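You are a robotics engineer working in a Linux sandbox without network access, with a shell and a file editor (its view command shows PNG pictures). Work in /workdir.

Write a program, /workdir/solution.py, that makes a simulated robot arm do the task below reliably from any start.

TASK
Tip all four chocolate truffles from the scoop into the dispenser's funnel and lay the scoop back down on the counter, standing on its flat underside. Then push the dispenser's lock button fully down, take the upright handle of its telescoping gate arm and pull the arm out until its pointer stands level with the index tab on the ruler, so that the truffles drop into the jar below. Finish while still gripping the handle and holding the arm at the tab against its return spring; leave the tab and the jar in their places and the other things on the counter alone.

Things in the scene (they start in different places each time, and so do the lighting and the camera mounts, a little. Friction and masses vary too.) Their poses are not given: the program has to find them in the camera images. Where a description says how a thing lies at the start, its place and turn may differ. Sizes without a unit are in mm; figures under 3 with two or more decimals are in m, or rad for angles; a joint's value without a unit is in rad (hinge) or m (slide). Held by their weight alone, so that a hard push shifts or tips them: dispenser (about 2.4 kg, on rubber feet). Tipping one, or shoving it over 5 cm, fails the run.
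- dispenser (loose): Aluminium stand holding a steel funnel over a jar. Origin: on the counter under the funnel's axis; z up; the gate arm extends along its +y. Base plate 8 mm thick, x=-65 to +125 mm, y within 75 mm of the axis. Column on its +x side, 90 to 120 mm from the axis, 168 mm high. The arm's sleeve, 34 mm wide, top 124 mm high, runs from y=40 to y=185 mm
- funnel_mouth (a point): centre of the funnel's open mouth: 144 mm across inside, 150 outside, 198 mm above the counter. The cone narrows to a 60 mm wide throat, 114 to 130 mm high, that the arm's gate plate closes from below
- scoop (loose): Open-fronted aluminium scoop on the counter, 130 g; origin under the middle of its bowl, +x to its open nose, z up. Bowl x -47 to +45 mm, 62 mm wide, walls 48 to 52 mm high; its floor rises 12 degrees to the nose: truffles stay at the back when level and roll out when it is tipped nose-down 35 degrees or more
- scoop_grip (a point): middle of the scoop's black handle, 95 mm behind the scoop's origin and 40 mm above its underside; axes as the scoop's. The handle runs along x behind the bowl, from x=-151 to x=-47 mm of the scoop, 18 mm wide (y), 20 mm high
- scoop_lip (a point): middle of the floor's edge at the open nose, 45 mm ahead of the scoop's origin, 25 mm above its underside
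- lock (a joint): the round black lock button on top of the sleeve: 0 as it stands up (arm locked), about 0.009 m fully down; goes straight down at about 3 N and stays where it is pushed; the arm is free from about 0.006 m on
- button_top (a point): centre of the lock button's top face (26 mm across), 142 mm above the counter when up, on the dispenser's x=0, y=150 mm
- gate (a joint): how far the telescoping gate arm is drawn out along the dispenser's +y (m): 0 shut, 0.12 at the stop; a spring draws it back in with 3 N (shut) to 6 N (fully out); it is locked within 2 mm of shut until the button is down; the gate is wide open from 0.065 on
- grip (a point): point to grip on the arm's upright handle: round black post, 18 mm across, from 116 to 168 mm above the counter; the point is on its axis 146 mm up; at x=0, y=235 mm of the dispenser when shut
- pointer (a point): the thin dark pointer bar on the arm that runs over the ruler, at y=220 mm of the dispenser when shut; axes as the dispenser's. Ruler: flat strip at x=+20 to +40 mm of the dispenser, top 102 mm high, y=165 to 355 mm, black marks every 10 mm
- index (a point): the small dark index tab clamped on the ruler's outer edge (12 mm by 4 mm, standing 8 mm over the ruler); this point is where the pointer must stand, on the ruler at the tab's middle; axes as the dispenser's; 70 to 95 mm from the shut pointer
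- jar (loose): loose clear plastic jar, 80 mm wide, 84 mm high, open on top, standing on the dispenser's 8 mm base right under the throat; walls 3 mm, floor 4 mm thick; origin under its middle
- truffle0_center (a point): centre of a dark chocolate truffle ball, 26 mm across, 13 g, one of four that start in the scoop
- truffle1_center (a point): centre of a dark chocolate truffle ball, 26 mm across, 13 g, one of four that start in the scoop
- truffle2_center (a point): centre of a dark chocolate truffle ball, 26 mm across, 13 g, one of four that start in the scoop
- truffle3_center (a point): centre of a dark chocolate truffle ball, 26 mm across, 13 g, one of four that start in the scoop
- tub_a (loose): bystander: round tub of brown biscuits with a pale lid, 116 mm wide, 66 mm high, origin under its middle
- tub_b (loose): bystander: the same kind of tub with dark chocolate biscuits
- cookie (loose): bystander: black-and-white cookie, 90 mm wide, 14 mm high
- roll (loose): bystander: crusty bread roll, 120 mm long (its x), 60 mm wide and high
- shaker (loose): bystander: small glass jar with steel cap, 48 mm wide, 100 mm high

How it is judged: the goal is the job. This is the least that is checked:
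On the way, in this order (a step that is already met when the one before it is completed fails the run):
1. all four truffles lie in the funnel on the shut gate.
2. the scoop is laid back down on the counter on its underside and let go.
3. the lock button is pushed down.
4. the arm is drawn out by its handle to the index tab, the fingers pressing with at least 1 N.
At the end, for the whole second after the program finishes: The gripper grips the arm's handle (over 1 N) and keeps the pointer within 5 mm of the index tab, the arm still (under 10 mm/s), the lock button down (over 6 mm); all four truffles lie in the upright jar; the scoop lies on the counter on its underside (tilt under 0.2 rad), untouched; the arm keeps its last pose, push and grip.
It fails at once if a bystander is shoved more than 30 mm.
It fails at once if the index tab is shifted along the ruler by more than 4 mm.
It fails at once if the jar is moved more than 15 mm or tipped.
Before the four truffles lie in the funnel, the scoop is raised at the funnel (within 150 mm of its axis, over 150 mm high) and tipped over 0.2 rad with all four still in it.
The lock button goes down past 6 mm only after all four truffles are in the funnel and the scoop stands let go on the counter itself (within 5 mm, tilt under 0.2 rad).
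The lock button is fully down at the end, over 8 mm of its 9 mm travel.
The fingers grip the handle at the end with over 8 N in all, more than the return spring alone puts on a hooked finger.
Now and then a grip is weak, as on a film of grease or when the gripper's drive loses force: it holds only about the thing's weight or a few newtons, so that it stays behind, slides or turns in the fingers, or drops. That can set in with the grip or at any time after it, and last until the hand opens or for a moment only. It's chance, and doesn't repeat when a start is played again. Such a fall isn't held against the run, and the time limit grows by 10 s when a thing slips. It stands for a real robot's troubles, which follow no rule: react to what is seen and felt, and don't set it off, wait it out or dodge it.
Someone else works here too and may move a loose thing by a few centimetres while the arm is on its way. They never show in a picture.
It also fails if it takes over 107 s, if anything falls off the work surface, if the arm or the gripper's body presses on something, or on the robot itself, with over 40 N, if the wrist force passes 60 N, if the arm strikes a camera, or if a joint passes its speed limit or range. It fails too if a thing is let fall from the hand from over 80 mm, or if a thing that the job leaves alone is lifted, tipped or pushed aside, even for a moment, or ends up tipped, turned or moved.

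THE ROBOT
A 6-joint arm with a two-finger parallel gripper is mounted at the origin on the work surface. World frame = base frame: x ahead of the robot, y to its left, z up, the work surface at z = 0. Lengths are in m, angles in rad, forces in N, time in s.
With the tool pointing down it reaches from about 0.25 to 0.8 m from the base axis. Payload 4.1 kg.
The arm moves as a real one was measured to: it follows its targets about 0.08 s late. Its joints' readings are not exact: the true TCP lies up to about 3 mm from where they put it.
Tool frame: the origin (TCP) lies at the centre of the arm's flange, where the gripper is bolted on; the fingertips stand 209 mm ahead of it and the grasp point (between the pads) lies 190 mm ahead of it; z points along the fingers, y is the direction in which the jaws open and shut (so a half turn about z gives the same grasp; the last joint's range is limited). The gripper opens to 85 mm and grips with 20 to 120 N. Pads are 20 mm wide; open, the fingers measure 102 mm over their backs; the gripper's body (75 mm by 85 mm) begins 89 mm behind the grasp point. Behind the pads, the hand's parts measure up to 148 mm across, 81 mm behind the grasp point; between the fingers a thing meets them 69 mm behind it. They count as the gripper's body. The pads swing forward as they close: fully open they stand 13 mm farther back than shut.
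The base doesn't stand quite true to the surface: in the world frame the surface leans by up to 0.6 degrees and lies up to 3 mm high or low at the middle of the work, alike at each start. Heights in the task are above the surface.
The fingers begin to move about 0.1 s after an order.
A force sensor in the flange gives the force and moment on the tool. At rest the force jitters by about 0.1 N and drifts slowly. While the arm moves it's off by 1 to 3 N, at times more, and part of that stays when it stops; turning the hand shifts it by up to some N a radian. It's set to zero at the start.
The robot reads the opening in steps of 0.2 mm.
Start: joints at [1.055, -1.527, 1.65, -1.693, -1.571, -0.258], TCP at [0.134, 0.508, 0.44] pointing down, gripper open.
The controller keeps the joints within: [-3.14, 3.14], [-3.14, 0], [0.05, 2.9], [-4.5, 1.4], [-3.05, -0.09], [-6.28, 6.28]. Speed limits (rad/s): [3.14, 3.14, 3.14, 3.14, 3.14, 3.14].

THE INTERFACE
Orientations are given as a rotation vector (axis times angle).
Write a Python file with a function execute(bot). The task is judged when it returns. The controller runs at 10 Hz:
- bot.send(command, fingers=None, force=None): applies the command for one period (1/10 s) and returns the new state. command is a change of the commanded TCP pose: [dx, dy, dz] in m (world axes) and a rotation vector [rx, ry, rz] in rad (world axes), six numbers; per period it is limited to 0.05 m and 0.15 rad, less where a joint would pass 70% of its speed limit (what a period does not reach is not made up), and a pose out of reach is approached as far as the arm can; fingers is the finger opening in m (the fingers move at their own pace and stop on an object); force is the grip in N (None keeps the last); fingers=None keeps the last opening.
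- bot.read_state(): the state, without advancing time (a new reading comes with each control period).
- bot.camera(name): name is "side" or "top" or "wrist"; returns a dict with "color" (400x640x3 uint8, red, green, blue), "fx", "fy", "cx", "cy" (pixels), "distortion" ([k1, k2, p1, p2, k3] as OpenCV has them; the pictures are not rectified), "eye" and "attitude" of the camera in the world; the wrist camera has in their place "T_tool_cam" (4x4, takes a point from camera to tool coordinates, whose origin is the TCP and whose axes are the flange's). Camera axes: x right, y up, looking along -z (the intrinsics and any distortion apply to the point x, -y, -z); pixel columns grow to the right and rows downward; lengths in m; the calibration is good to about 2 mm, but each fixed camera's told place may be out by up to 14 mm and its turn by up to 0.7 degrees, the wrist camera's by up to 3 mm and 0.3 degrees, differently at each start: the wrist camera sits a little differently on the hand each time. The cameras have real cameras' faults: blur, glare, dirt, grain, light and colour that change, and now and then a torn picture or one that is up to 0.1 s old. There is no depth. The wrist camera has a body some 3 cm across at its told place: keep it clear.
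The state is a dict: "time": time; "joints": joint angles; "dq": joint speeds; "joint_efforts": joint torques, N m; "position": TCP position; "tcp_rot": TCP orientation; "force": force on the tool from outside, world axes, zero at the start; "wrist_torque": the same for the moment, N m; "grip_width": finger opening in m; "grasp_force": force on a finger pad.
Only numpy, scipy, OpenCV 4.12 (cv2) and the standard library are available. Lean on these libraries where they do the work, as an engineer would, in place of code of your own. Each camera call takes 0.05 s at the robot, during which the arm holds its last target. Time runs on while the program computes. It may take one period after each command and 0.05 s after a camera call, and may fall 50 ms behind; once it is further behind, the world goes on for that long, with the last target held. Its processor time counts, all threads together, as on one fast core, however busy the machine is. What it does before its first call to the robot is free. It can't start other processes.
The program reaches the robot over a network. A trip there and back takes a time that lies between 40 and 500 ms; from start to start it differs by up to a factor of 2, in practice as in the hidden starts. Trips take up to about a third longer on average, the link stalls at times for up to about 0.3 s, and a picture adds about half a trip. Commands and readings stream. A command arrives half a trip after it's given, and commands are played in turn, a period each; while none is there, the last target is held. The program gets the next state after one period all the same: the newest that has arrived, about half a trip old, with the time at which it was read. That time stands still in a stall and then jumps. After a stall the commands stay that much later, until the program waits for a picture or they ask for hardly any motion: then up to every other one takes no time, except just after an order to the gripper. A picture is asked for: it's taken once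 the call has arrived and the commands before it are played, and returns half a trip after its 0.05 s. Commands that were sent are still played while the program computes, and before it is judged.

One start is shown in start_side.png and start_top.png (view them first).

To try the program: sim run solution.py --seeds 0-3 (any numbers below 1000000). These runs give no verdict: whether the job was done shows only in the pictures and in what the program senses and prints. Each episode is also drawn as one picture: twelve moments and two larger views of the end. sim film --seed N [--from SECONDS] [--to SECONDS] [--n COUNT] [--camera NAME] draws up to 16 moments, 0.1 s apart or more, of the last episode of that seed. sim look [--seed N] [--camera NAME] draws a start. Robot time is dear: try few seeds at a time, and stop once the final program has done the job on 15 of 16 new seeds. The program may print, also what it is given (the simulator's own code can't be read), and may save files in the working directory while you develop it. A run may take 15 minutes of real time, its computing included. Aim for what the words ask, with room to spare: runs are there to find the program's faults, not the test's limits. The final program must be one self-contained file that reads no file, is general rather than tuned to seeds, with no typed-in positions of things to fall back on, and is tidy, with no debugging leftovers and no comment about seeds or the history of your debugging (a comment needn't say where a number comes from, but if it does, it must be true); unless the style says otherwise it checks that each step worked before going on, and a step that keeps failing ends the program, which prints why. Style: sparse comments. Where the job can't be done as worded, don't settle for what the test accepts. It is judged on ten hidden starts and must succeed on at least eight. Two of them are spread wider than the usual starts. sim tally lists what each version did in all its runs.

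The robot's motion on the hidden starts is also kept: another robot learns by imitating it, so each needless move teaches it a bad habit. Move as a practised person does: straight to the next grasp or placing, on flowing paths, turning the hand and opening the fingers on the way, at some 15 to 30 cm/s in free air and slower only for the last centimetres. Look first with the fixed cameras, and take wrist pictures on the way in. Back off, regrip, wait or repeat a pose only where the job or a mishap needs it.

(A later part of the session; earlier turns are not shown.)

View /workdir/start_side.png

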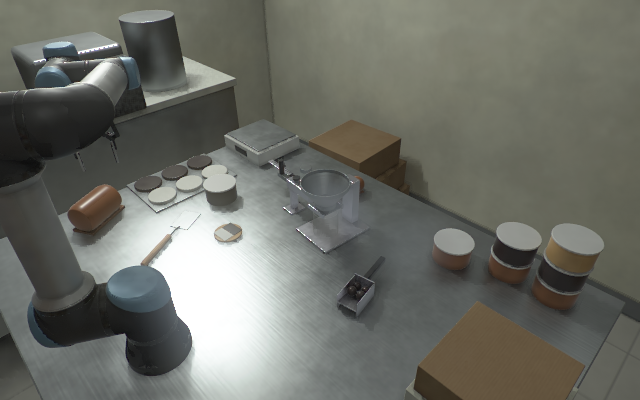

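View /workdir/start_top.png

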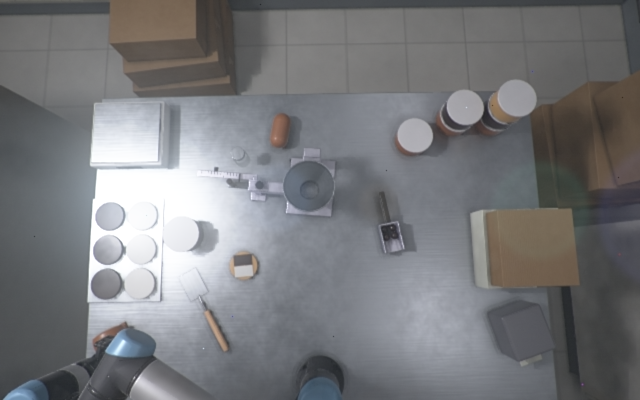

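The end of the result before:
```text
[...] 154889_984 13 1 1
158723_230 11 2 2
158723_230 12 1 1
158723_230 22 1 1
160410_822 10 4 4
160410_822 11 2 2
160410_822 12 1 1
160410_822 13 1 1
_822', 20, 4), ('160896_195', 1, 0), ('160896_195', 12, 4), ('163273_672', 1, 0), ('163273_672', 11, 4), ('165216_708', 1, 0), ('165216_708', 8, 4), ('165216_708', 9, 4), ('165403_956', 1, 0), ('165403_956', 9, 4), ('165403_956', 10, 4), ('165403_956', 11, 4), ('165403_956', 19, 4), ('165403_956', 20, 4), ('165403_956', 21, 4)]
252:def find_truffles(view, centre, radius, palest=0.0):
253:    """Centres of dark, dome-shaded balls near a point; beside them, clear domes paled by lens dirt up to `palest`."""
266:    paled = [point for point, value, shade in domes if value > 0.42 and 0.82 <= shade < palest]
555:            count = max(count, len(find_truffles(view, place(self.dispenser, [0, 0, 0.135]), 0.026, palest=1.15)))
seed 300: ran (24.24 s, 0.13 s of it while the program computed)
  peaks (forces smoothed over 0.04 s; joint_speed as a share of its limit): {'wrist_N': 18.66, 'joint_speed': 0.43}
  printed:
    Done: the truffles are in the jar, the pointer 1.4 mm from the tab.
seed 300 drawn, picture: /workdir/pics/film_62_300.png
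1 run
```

```bash
cd /workdir && sim run solution.py --seeds 400-407
```

```text
seed 400: ran (26.32 s, 0.14 s of it while the program computed)
  peaks (forces smoothed over 0.04 s; joint_speed as a share of its limit): {'wrist_N': 15.39, 'joint_speed': 0.31}
  printed:
    Done: the truffles are in the jar, the pointer 0.9 mm from the tab.
seed 401: ran (24.52 s, 0.17 s of it while the program computed)
  peaks (forces smoothed over 0.04 s; joint_speed as a share of its limit): {'wrist_N': 18.06, 'joint_speed': 0.39}
  printed:
    Done: the truffles are in the jar, the pointer 0.6 mm from the tab.
seed 402: ran (24.55 s, 0.13 s of it while the program computed)
  peaks (forces smoothed over 0.04 s; joint_speed as a share of its limit): {'wrist_N': 13.85, 'joint_speed': 0.38}
  printed:
    Done: the truffles are in the jar, the pointer 0.0 mm from the tab.
seed 403: ran (24.98 s, 0.14 s of it while the program computed)
  peaks (forces smoothed over 0.04 s; joint_speed as a share of its limit): {'wrist_N': 29.34, 'joint_speed': 0.44}
  printed:
    Done: the truffles are in the jar, the pointer 1.7 mm from the tab.
seed 404: ran (24.18 s, 0.14 s of it while the program computed)
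  peaks (forces smoothed over 0.04 s; joint_speed as a share of its limit): {'wrist_N': 16.68, 'joint_speed': 0.43}
  printed:
    Done: the truffles are in the jar, the pointer 1.1 mm from the tab.
seed 405: ran (27.2 s, 0.15 s of it while the program computed)
  peaks (forces smoothed over 0.04 s; joint_speed as a share of its limit): {'wrist_N': 20.78, 'joint_speed': 0.49}
  printed:
    Done: the truffles are in the jar, the pointer 0.5 mm from the tab.
seed 406: ran (24.92 s, 0.14 s of it while the program computed)
  peaks (forces smoothed over 0.04 s; joint_speed as a share of its limit): {'wrist_N': 16.56, 'joint_speed': 0.37}
  printed:
    Done: the truffles are in the jar, the pointer 0.2 mm from the tab.
seed 407: ran (24.82 s, 0.12 s of it while the program computed)
  peaks (forces smoothed over 0.04 s; joint_speed as a share of its limit): {'wrist_N': 13.01, 'joint_speed': 0.48}
  printed:
    Done: the truffles are in the jar, the pointer 0.1 mm from the tab.
seed 400 drawn, picture: /workdir/pics/film_70_400.png
seed 401 drawn, picture: /workdir/pics/film_70_401.png
seed 402 drawn, picture: /workdir/pics/film_70_402.png
seed 403 drawn, picture: /workdir/pics/film_70_403.png
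seed 404 drawn, picture: /workdir/pics/film_70_404.png
seed 405 drawn, picture: /workdir/pics/film_70_405.png
seed 406 drawn, picture: /workdir/pics/film_70_406.png
seed 407 drawn, picture: /workdir/pics/film_70_407.png
8 run
```

```bash
cd /workdir && sim run solution.py --seeds 408-415
```

View /workdir/pics/film_70_403.png

```text
seed 408: ran (24.45 s, 0.16 s of it while the program computed)
  peaks (forces smoothed over 0.04 s; joint_speed as a share of its limit): {'wrist_N': 15.33, 'joint_speed': 0.42}
  printed:
    Done: the truffles are in the jar, the pointer 0.5 mm from the tab.
seed 409: ran (25.89 s, 0.14 s of it while the program computed)
  peaks (forces smoothed over 0.04 s; joint_speed as a share of its limit): {'wrist_N': 18.96, 'joint_speed': 0.46}
  printed:
    Done: the truffles are in the jar, the pointer 0.2 mm from the tab.
seed 410: ran (26.71 s, 0.14 s of it while the program computed)
  peaks (forces smoothed over 0.04 s; joint_speed as a share of its limit): {'wrist_N': 21.92, 'joint_speed': 0.35}
  printed:
    Done: the truffles are in the jar, the pointer 0.0 mm from the tab.
seed 411: ran (24.5 s, 0.13 s of it while the program computed)
  peaks (forces smoothed over 0.04 s; joint_speed as a share of its limit): {'wrist_N': 16.57, 'joint_speed': 0.39}
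  printed:
    Done: the truffles are in the jar, the pointer 0.1 mm from the tab.
seed 412: ran (33.47 s, 0.15 s of it while the program computed)
  peaks (forces smoothed over 0.04 s; joint_speed as a share of its limit): {'wrist_N': 17.36, 'joint_speed': 0.39}
  printed:
    The scoop stayed behind: gripping again.
    Done: the truffles are in the jar, the pointer 0.1 mm from the tab.
seed 413: ran (24.9 s, 0.12 s of it while the program computed)
  peaks (forces smoothed over 0.04 s; joint_speed as a share of its limit): {'wrist_N': 12.36, 'joint_speed': 0.43}
  printed:
    Done: the truffles are in the jar, the pointer 0.4 mm from the tab.
seed 414: ran (24.82 s, 0.16 s of it while the program computed)
  peaks (forces smoothed over 0.04 s; joint_speed as a share of its limit): {'wrist_N': 16.27, 'joint_speed': 0.47}
  printed:
    Done: the truffles are in the jar, the pointer 0.0 mm from the tab.
seed 415: ran (25.13 s, 0.16 s of it while the program computed)
  peaks (forces smoothed over 0.04 s; joint_speed as a share of its limit): {'wrist_N': 17.64, 'joint_speed': 0.44}
  printed:
    Done: the truffles are in the jar, the pointer 0.3 mm from the tab.
seed 408 drawn, picture: /workdir/pics/film_78_408.png
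seed 409 drawn, picture: /workdir/pics/film_78_409.png
seed 410 drawn, picture: /workdir/pics/film_78_410.png
seed 411 drawn, picture: /workdir/pics/film_78_411.png
seed 412 drawn, picture: /workdir/pics/film_78_412.png
seed 413 drawn, picture: /workdir/pics/film_78_413.png
seed 414 drawn, picture: /workdir/pics/film_78_414.png
seed 415 drawn, picture: /workdir/pics/film_78_415.png
8 run
```

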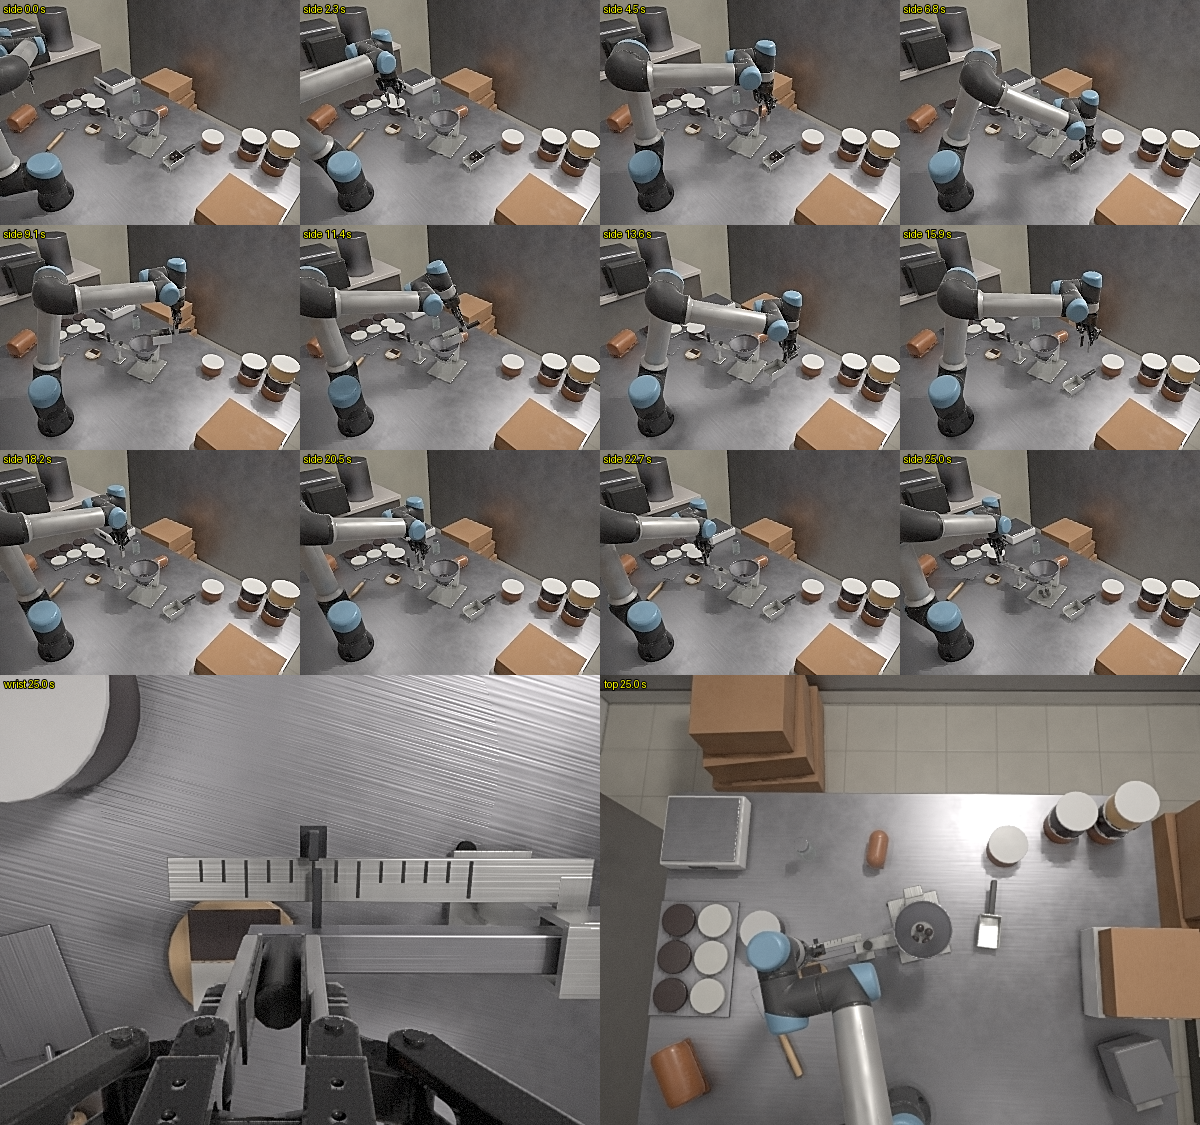

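```bash
cd /workdir && python3 - <<'E'
import cv2,glob,numpy as np
fs=sorted(glob.glob('pics/film_7[08]_4*.png'))
for k in (0,1):
    t=[]
    for f in fs[8*k:8*k+8]:
        im=cv2.imread(f)
        w=cv2.resize(im[790:1050,200:440],(300,325));top=cv2.resize(im[820:1036,770:1100],(496,325),interpolation=cv2.INTER_CUBIC)
        r=np.hstack([w,top]);cv2.putText(r,f[-7:-4],(5,22),0,.8,(0,255,255),2);t.append(r)
    cv2.imwrite('dev/m%d.png'%k,np.vstack([np.hstack(t[i:i+2]) for i in range(0,8,2)]))
E
sim tally | tail -4
```

View /workdir/dev/m0.png

View /workdir/dev/m1.png

```text
version 19, dev/try.py: 1 runs, on seeds 207; peak wrist force 12 N, highest fall 81 mm, largest shift of a thing to be left alone 2 mm
version 20, solution.py: 8 runs, on seeds 300-307; peak wrist force 24 N, highest fall 85 mm, largest shift of a thing to be left alone 2 mm
version 21, dev/try.py: 2 runs, on seeds 300,302; peak wrist force 24 N, highest fall 79 mm, largest shift of a thing to be left alone 2 mm
version 22, solution.py as it stands: 17 runs, on seeds 300,400-415; peak wrist force 29 N, highest fall 106 mm, largest shift of a thing to be left alone 2 mm
```

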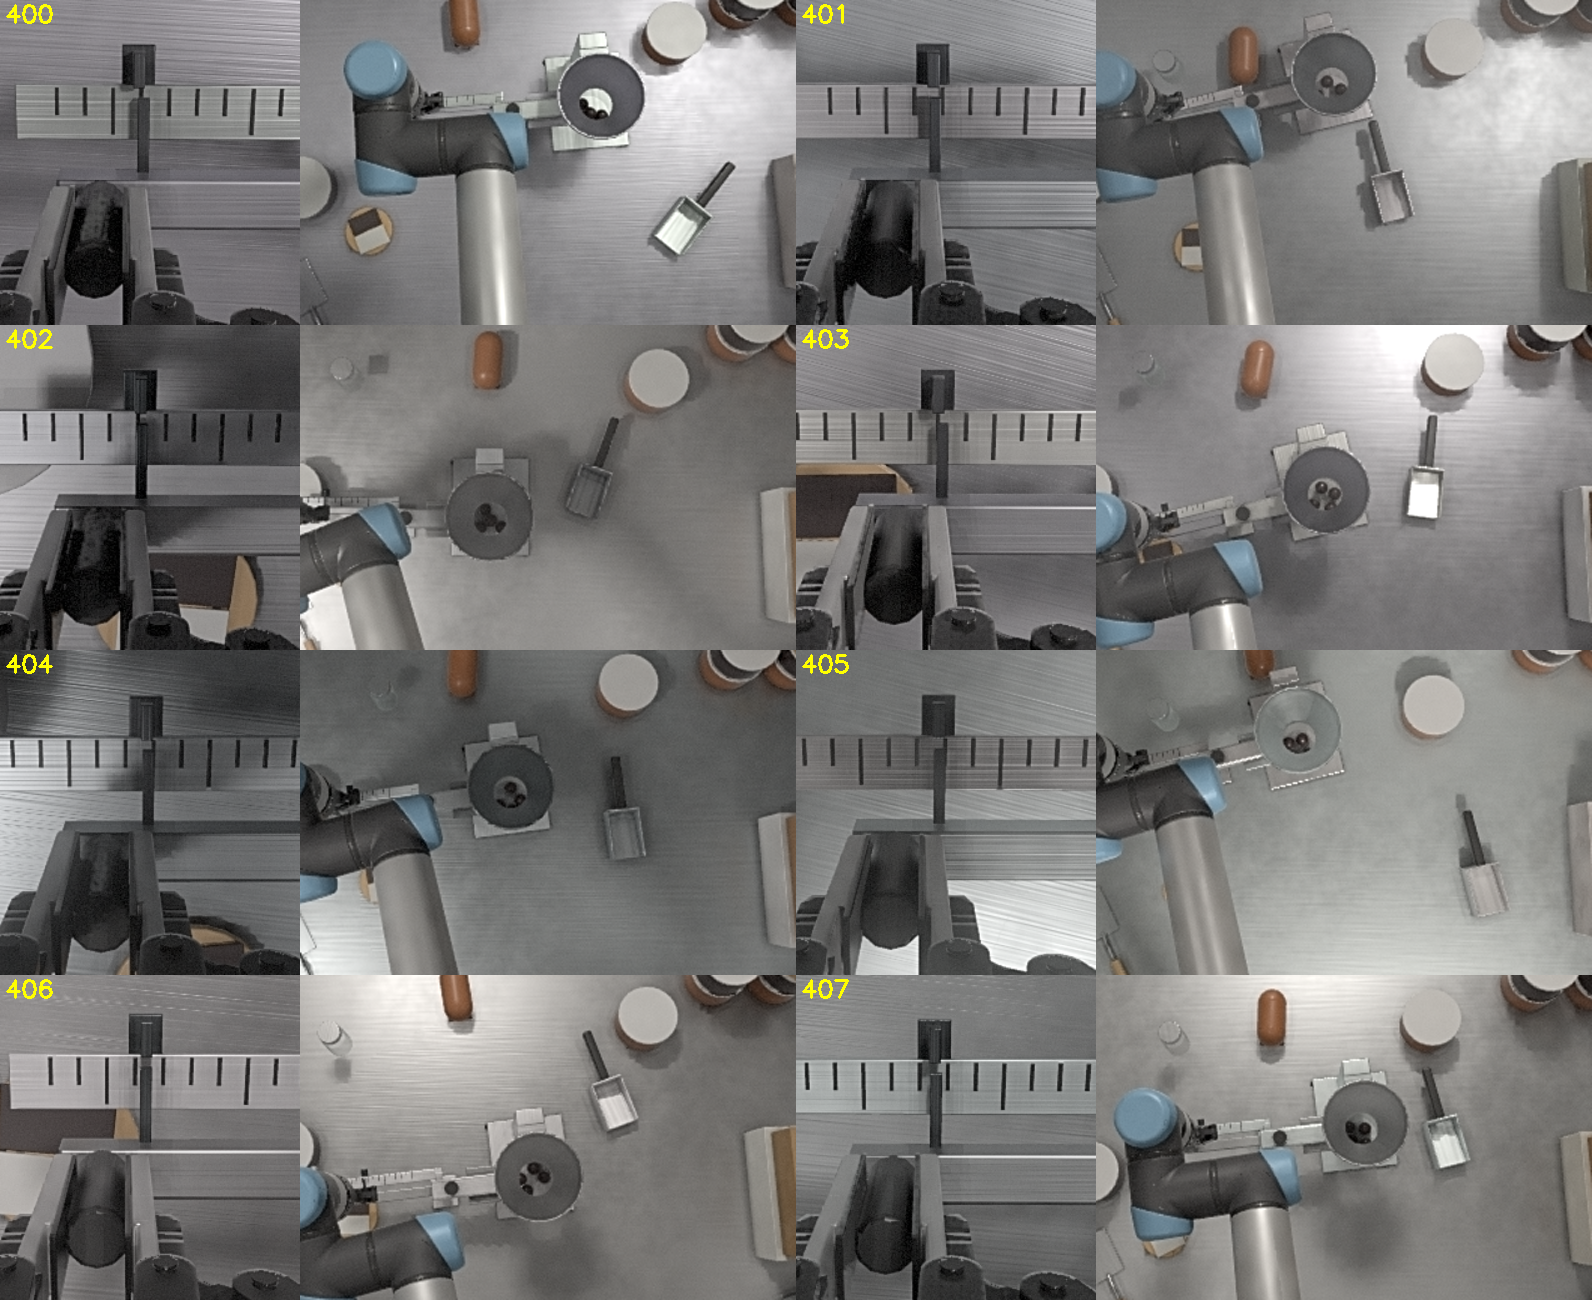

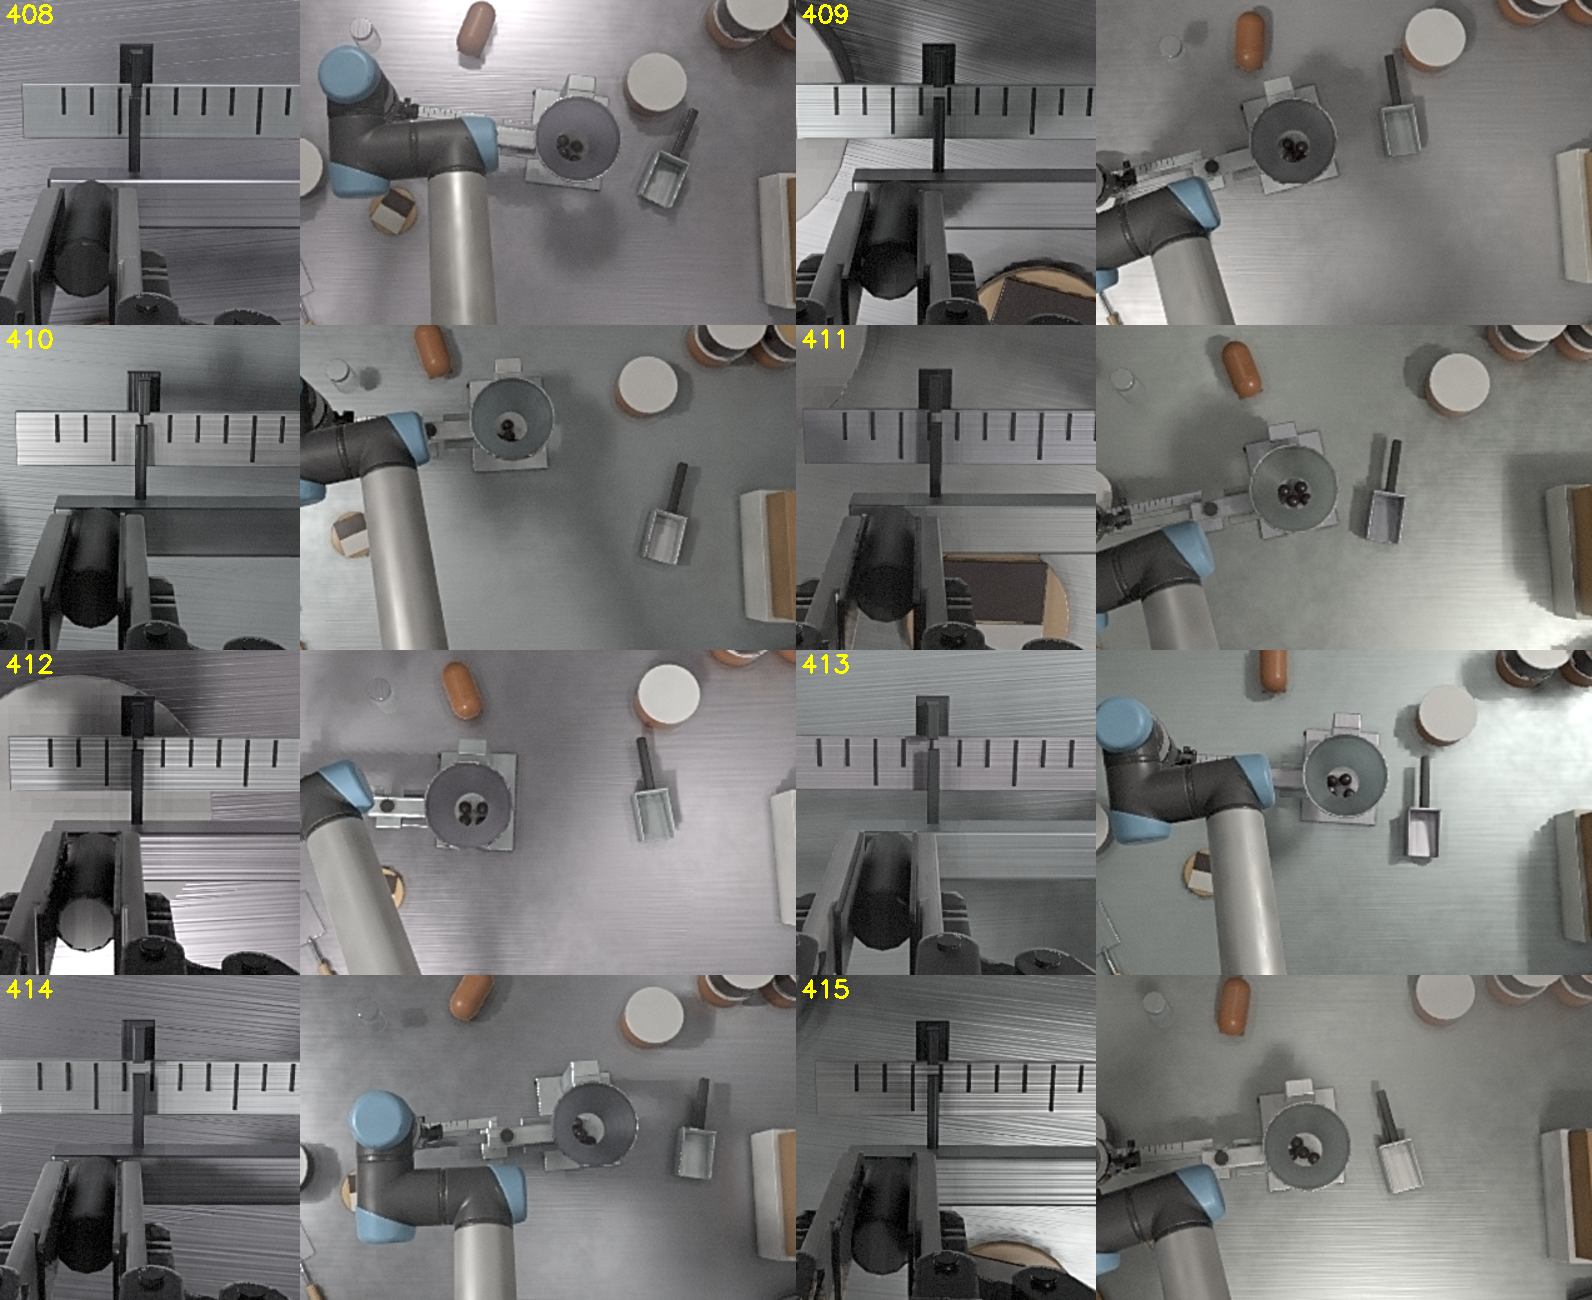

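```bash
cd /workdir && python3 - <<'E'
import cv2,glob,numpy as np
t=[]
for f in sorted(glob.glob('pics/film_7[08]_4*.png')):
    im=cv2.imread(f)
    r=cv2.resize(im[535:625,990:1110],None,fx=3.3,fy=3.3,interpolation=cv2.INTER_CUBIC)
    cv2.putText(r,f[-7:-4],(5,22),0,.8,(0,255,255),2);t.append(r)
cv2.imwrite('dev/m0.png',np.vstack([np.hstack(t[i:i+4]) for i in range(0,16,4)]))
E
grep -n -i "seed\|debug\|open(\|pickle" solution.py; wc -l solution.py
```

View /workdir/dev/m0.png

```text
839 solution.py
```

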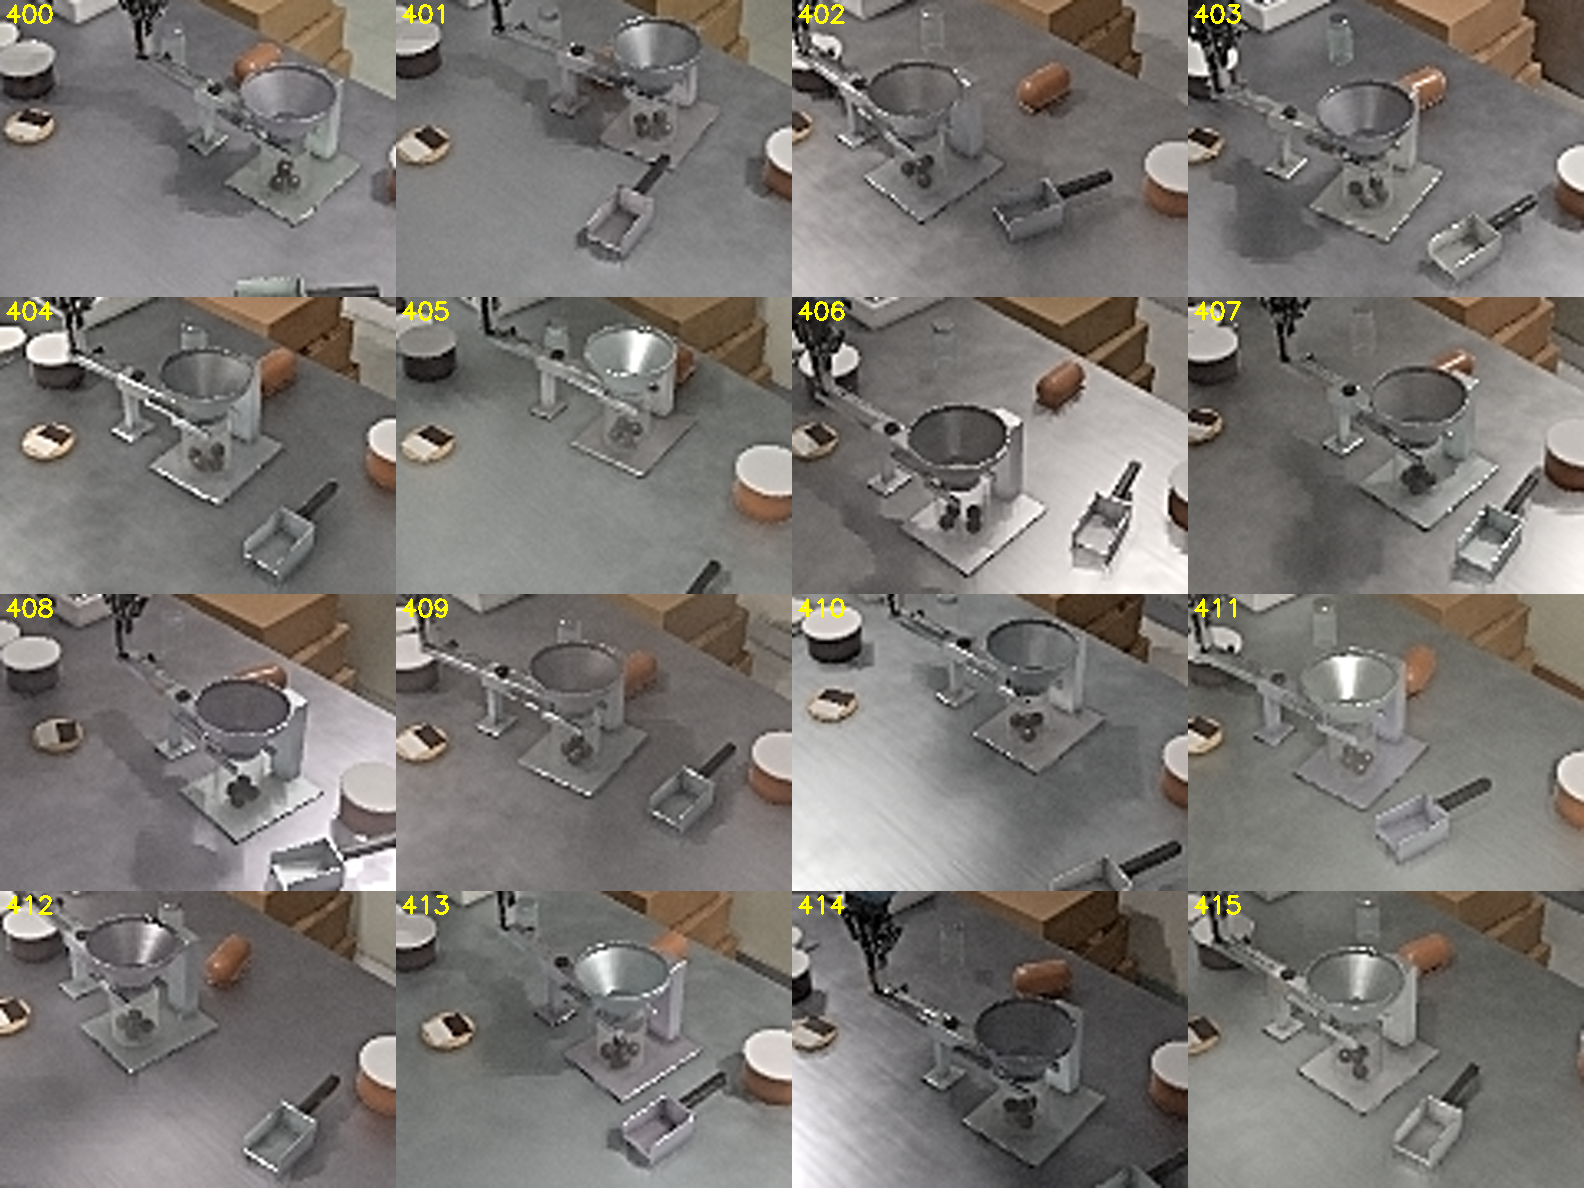

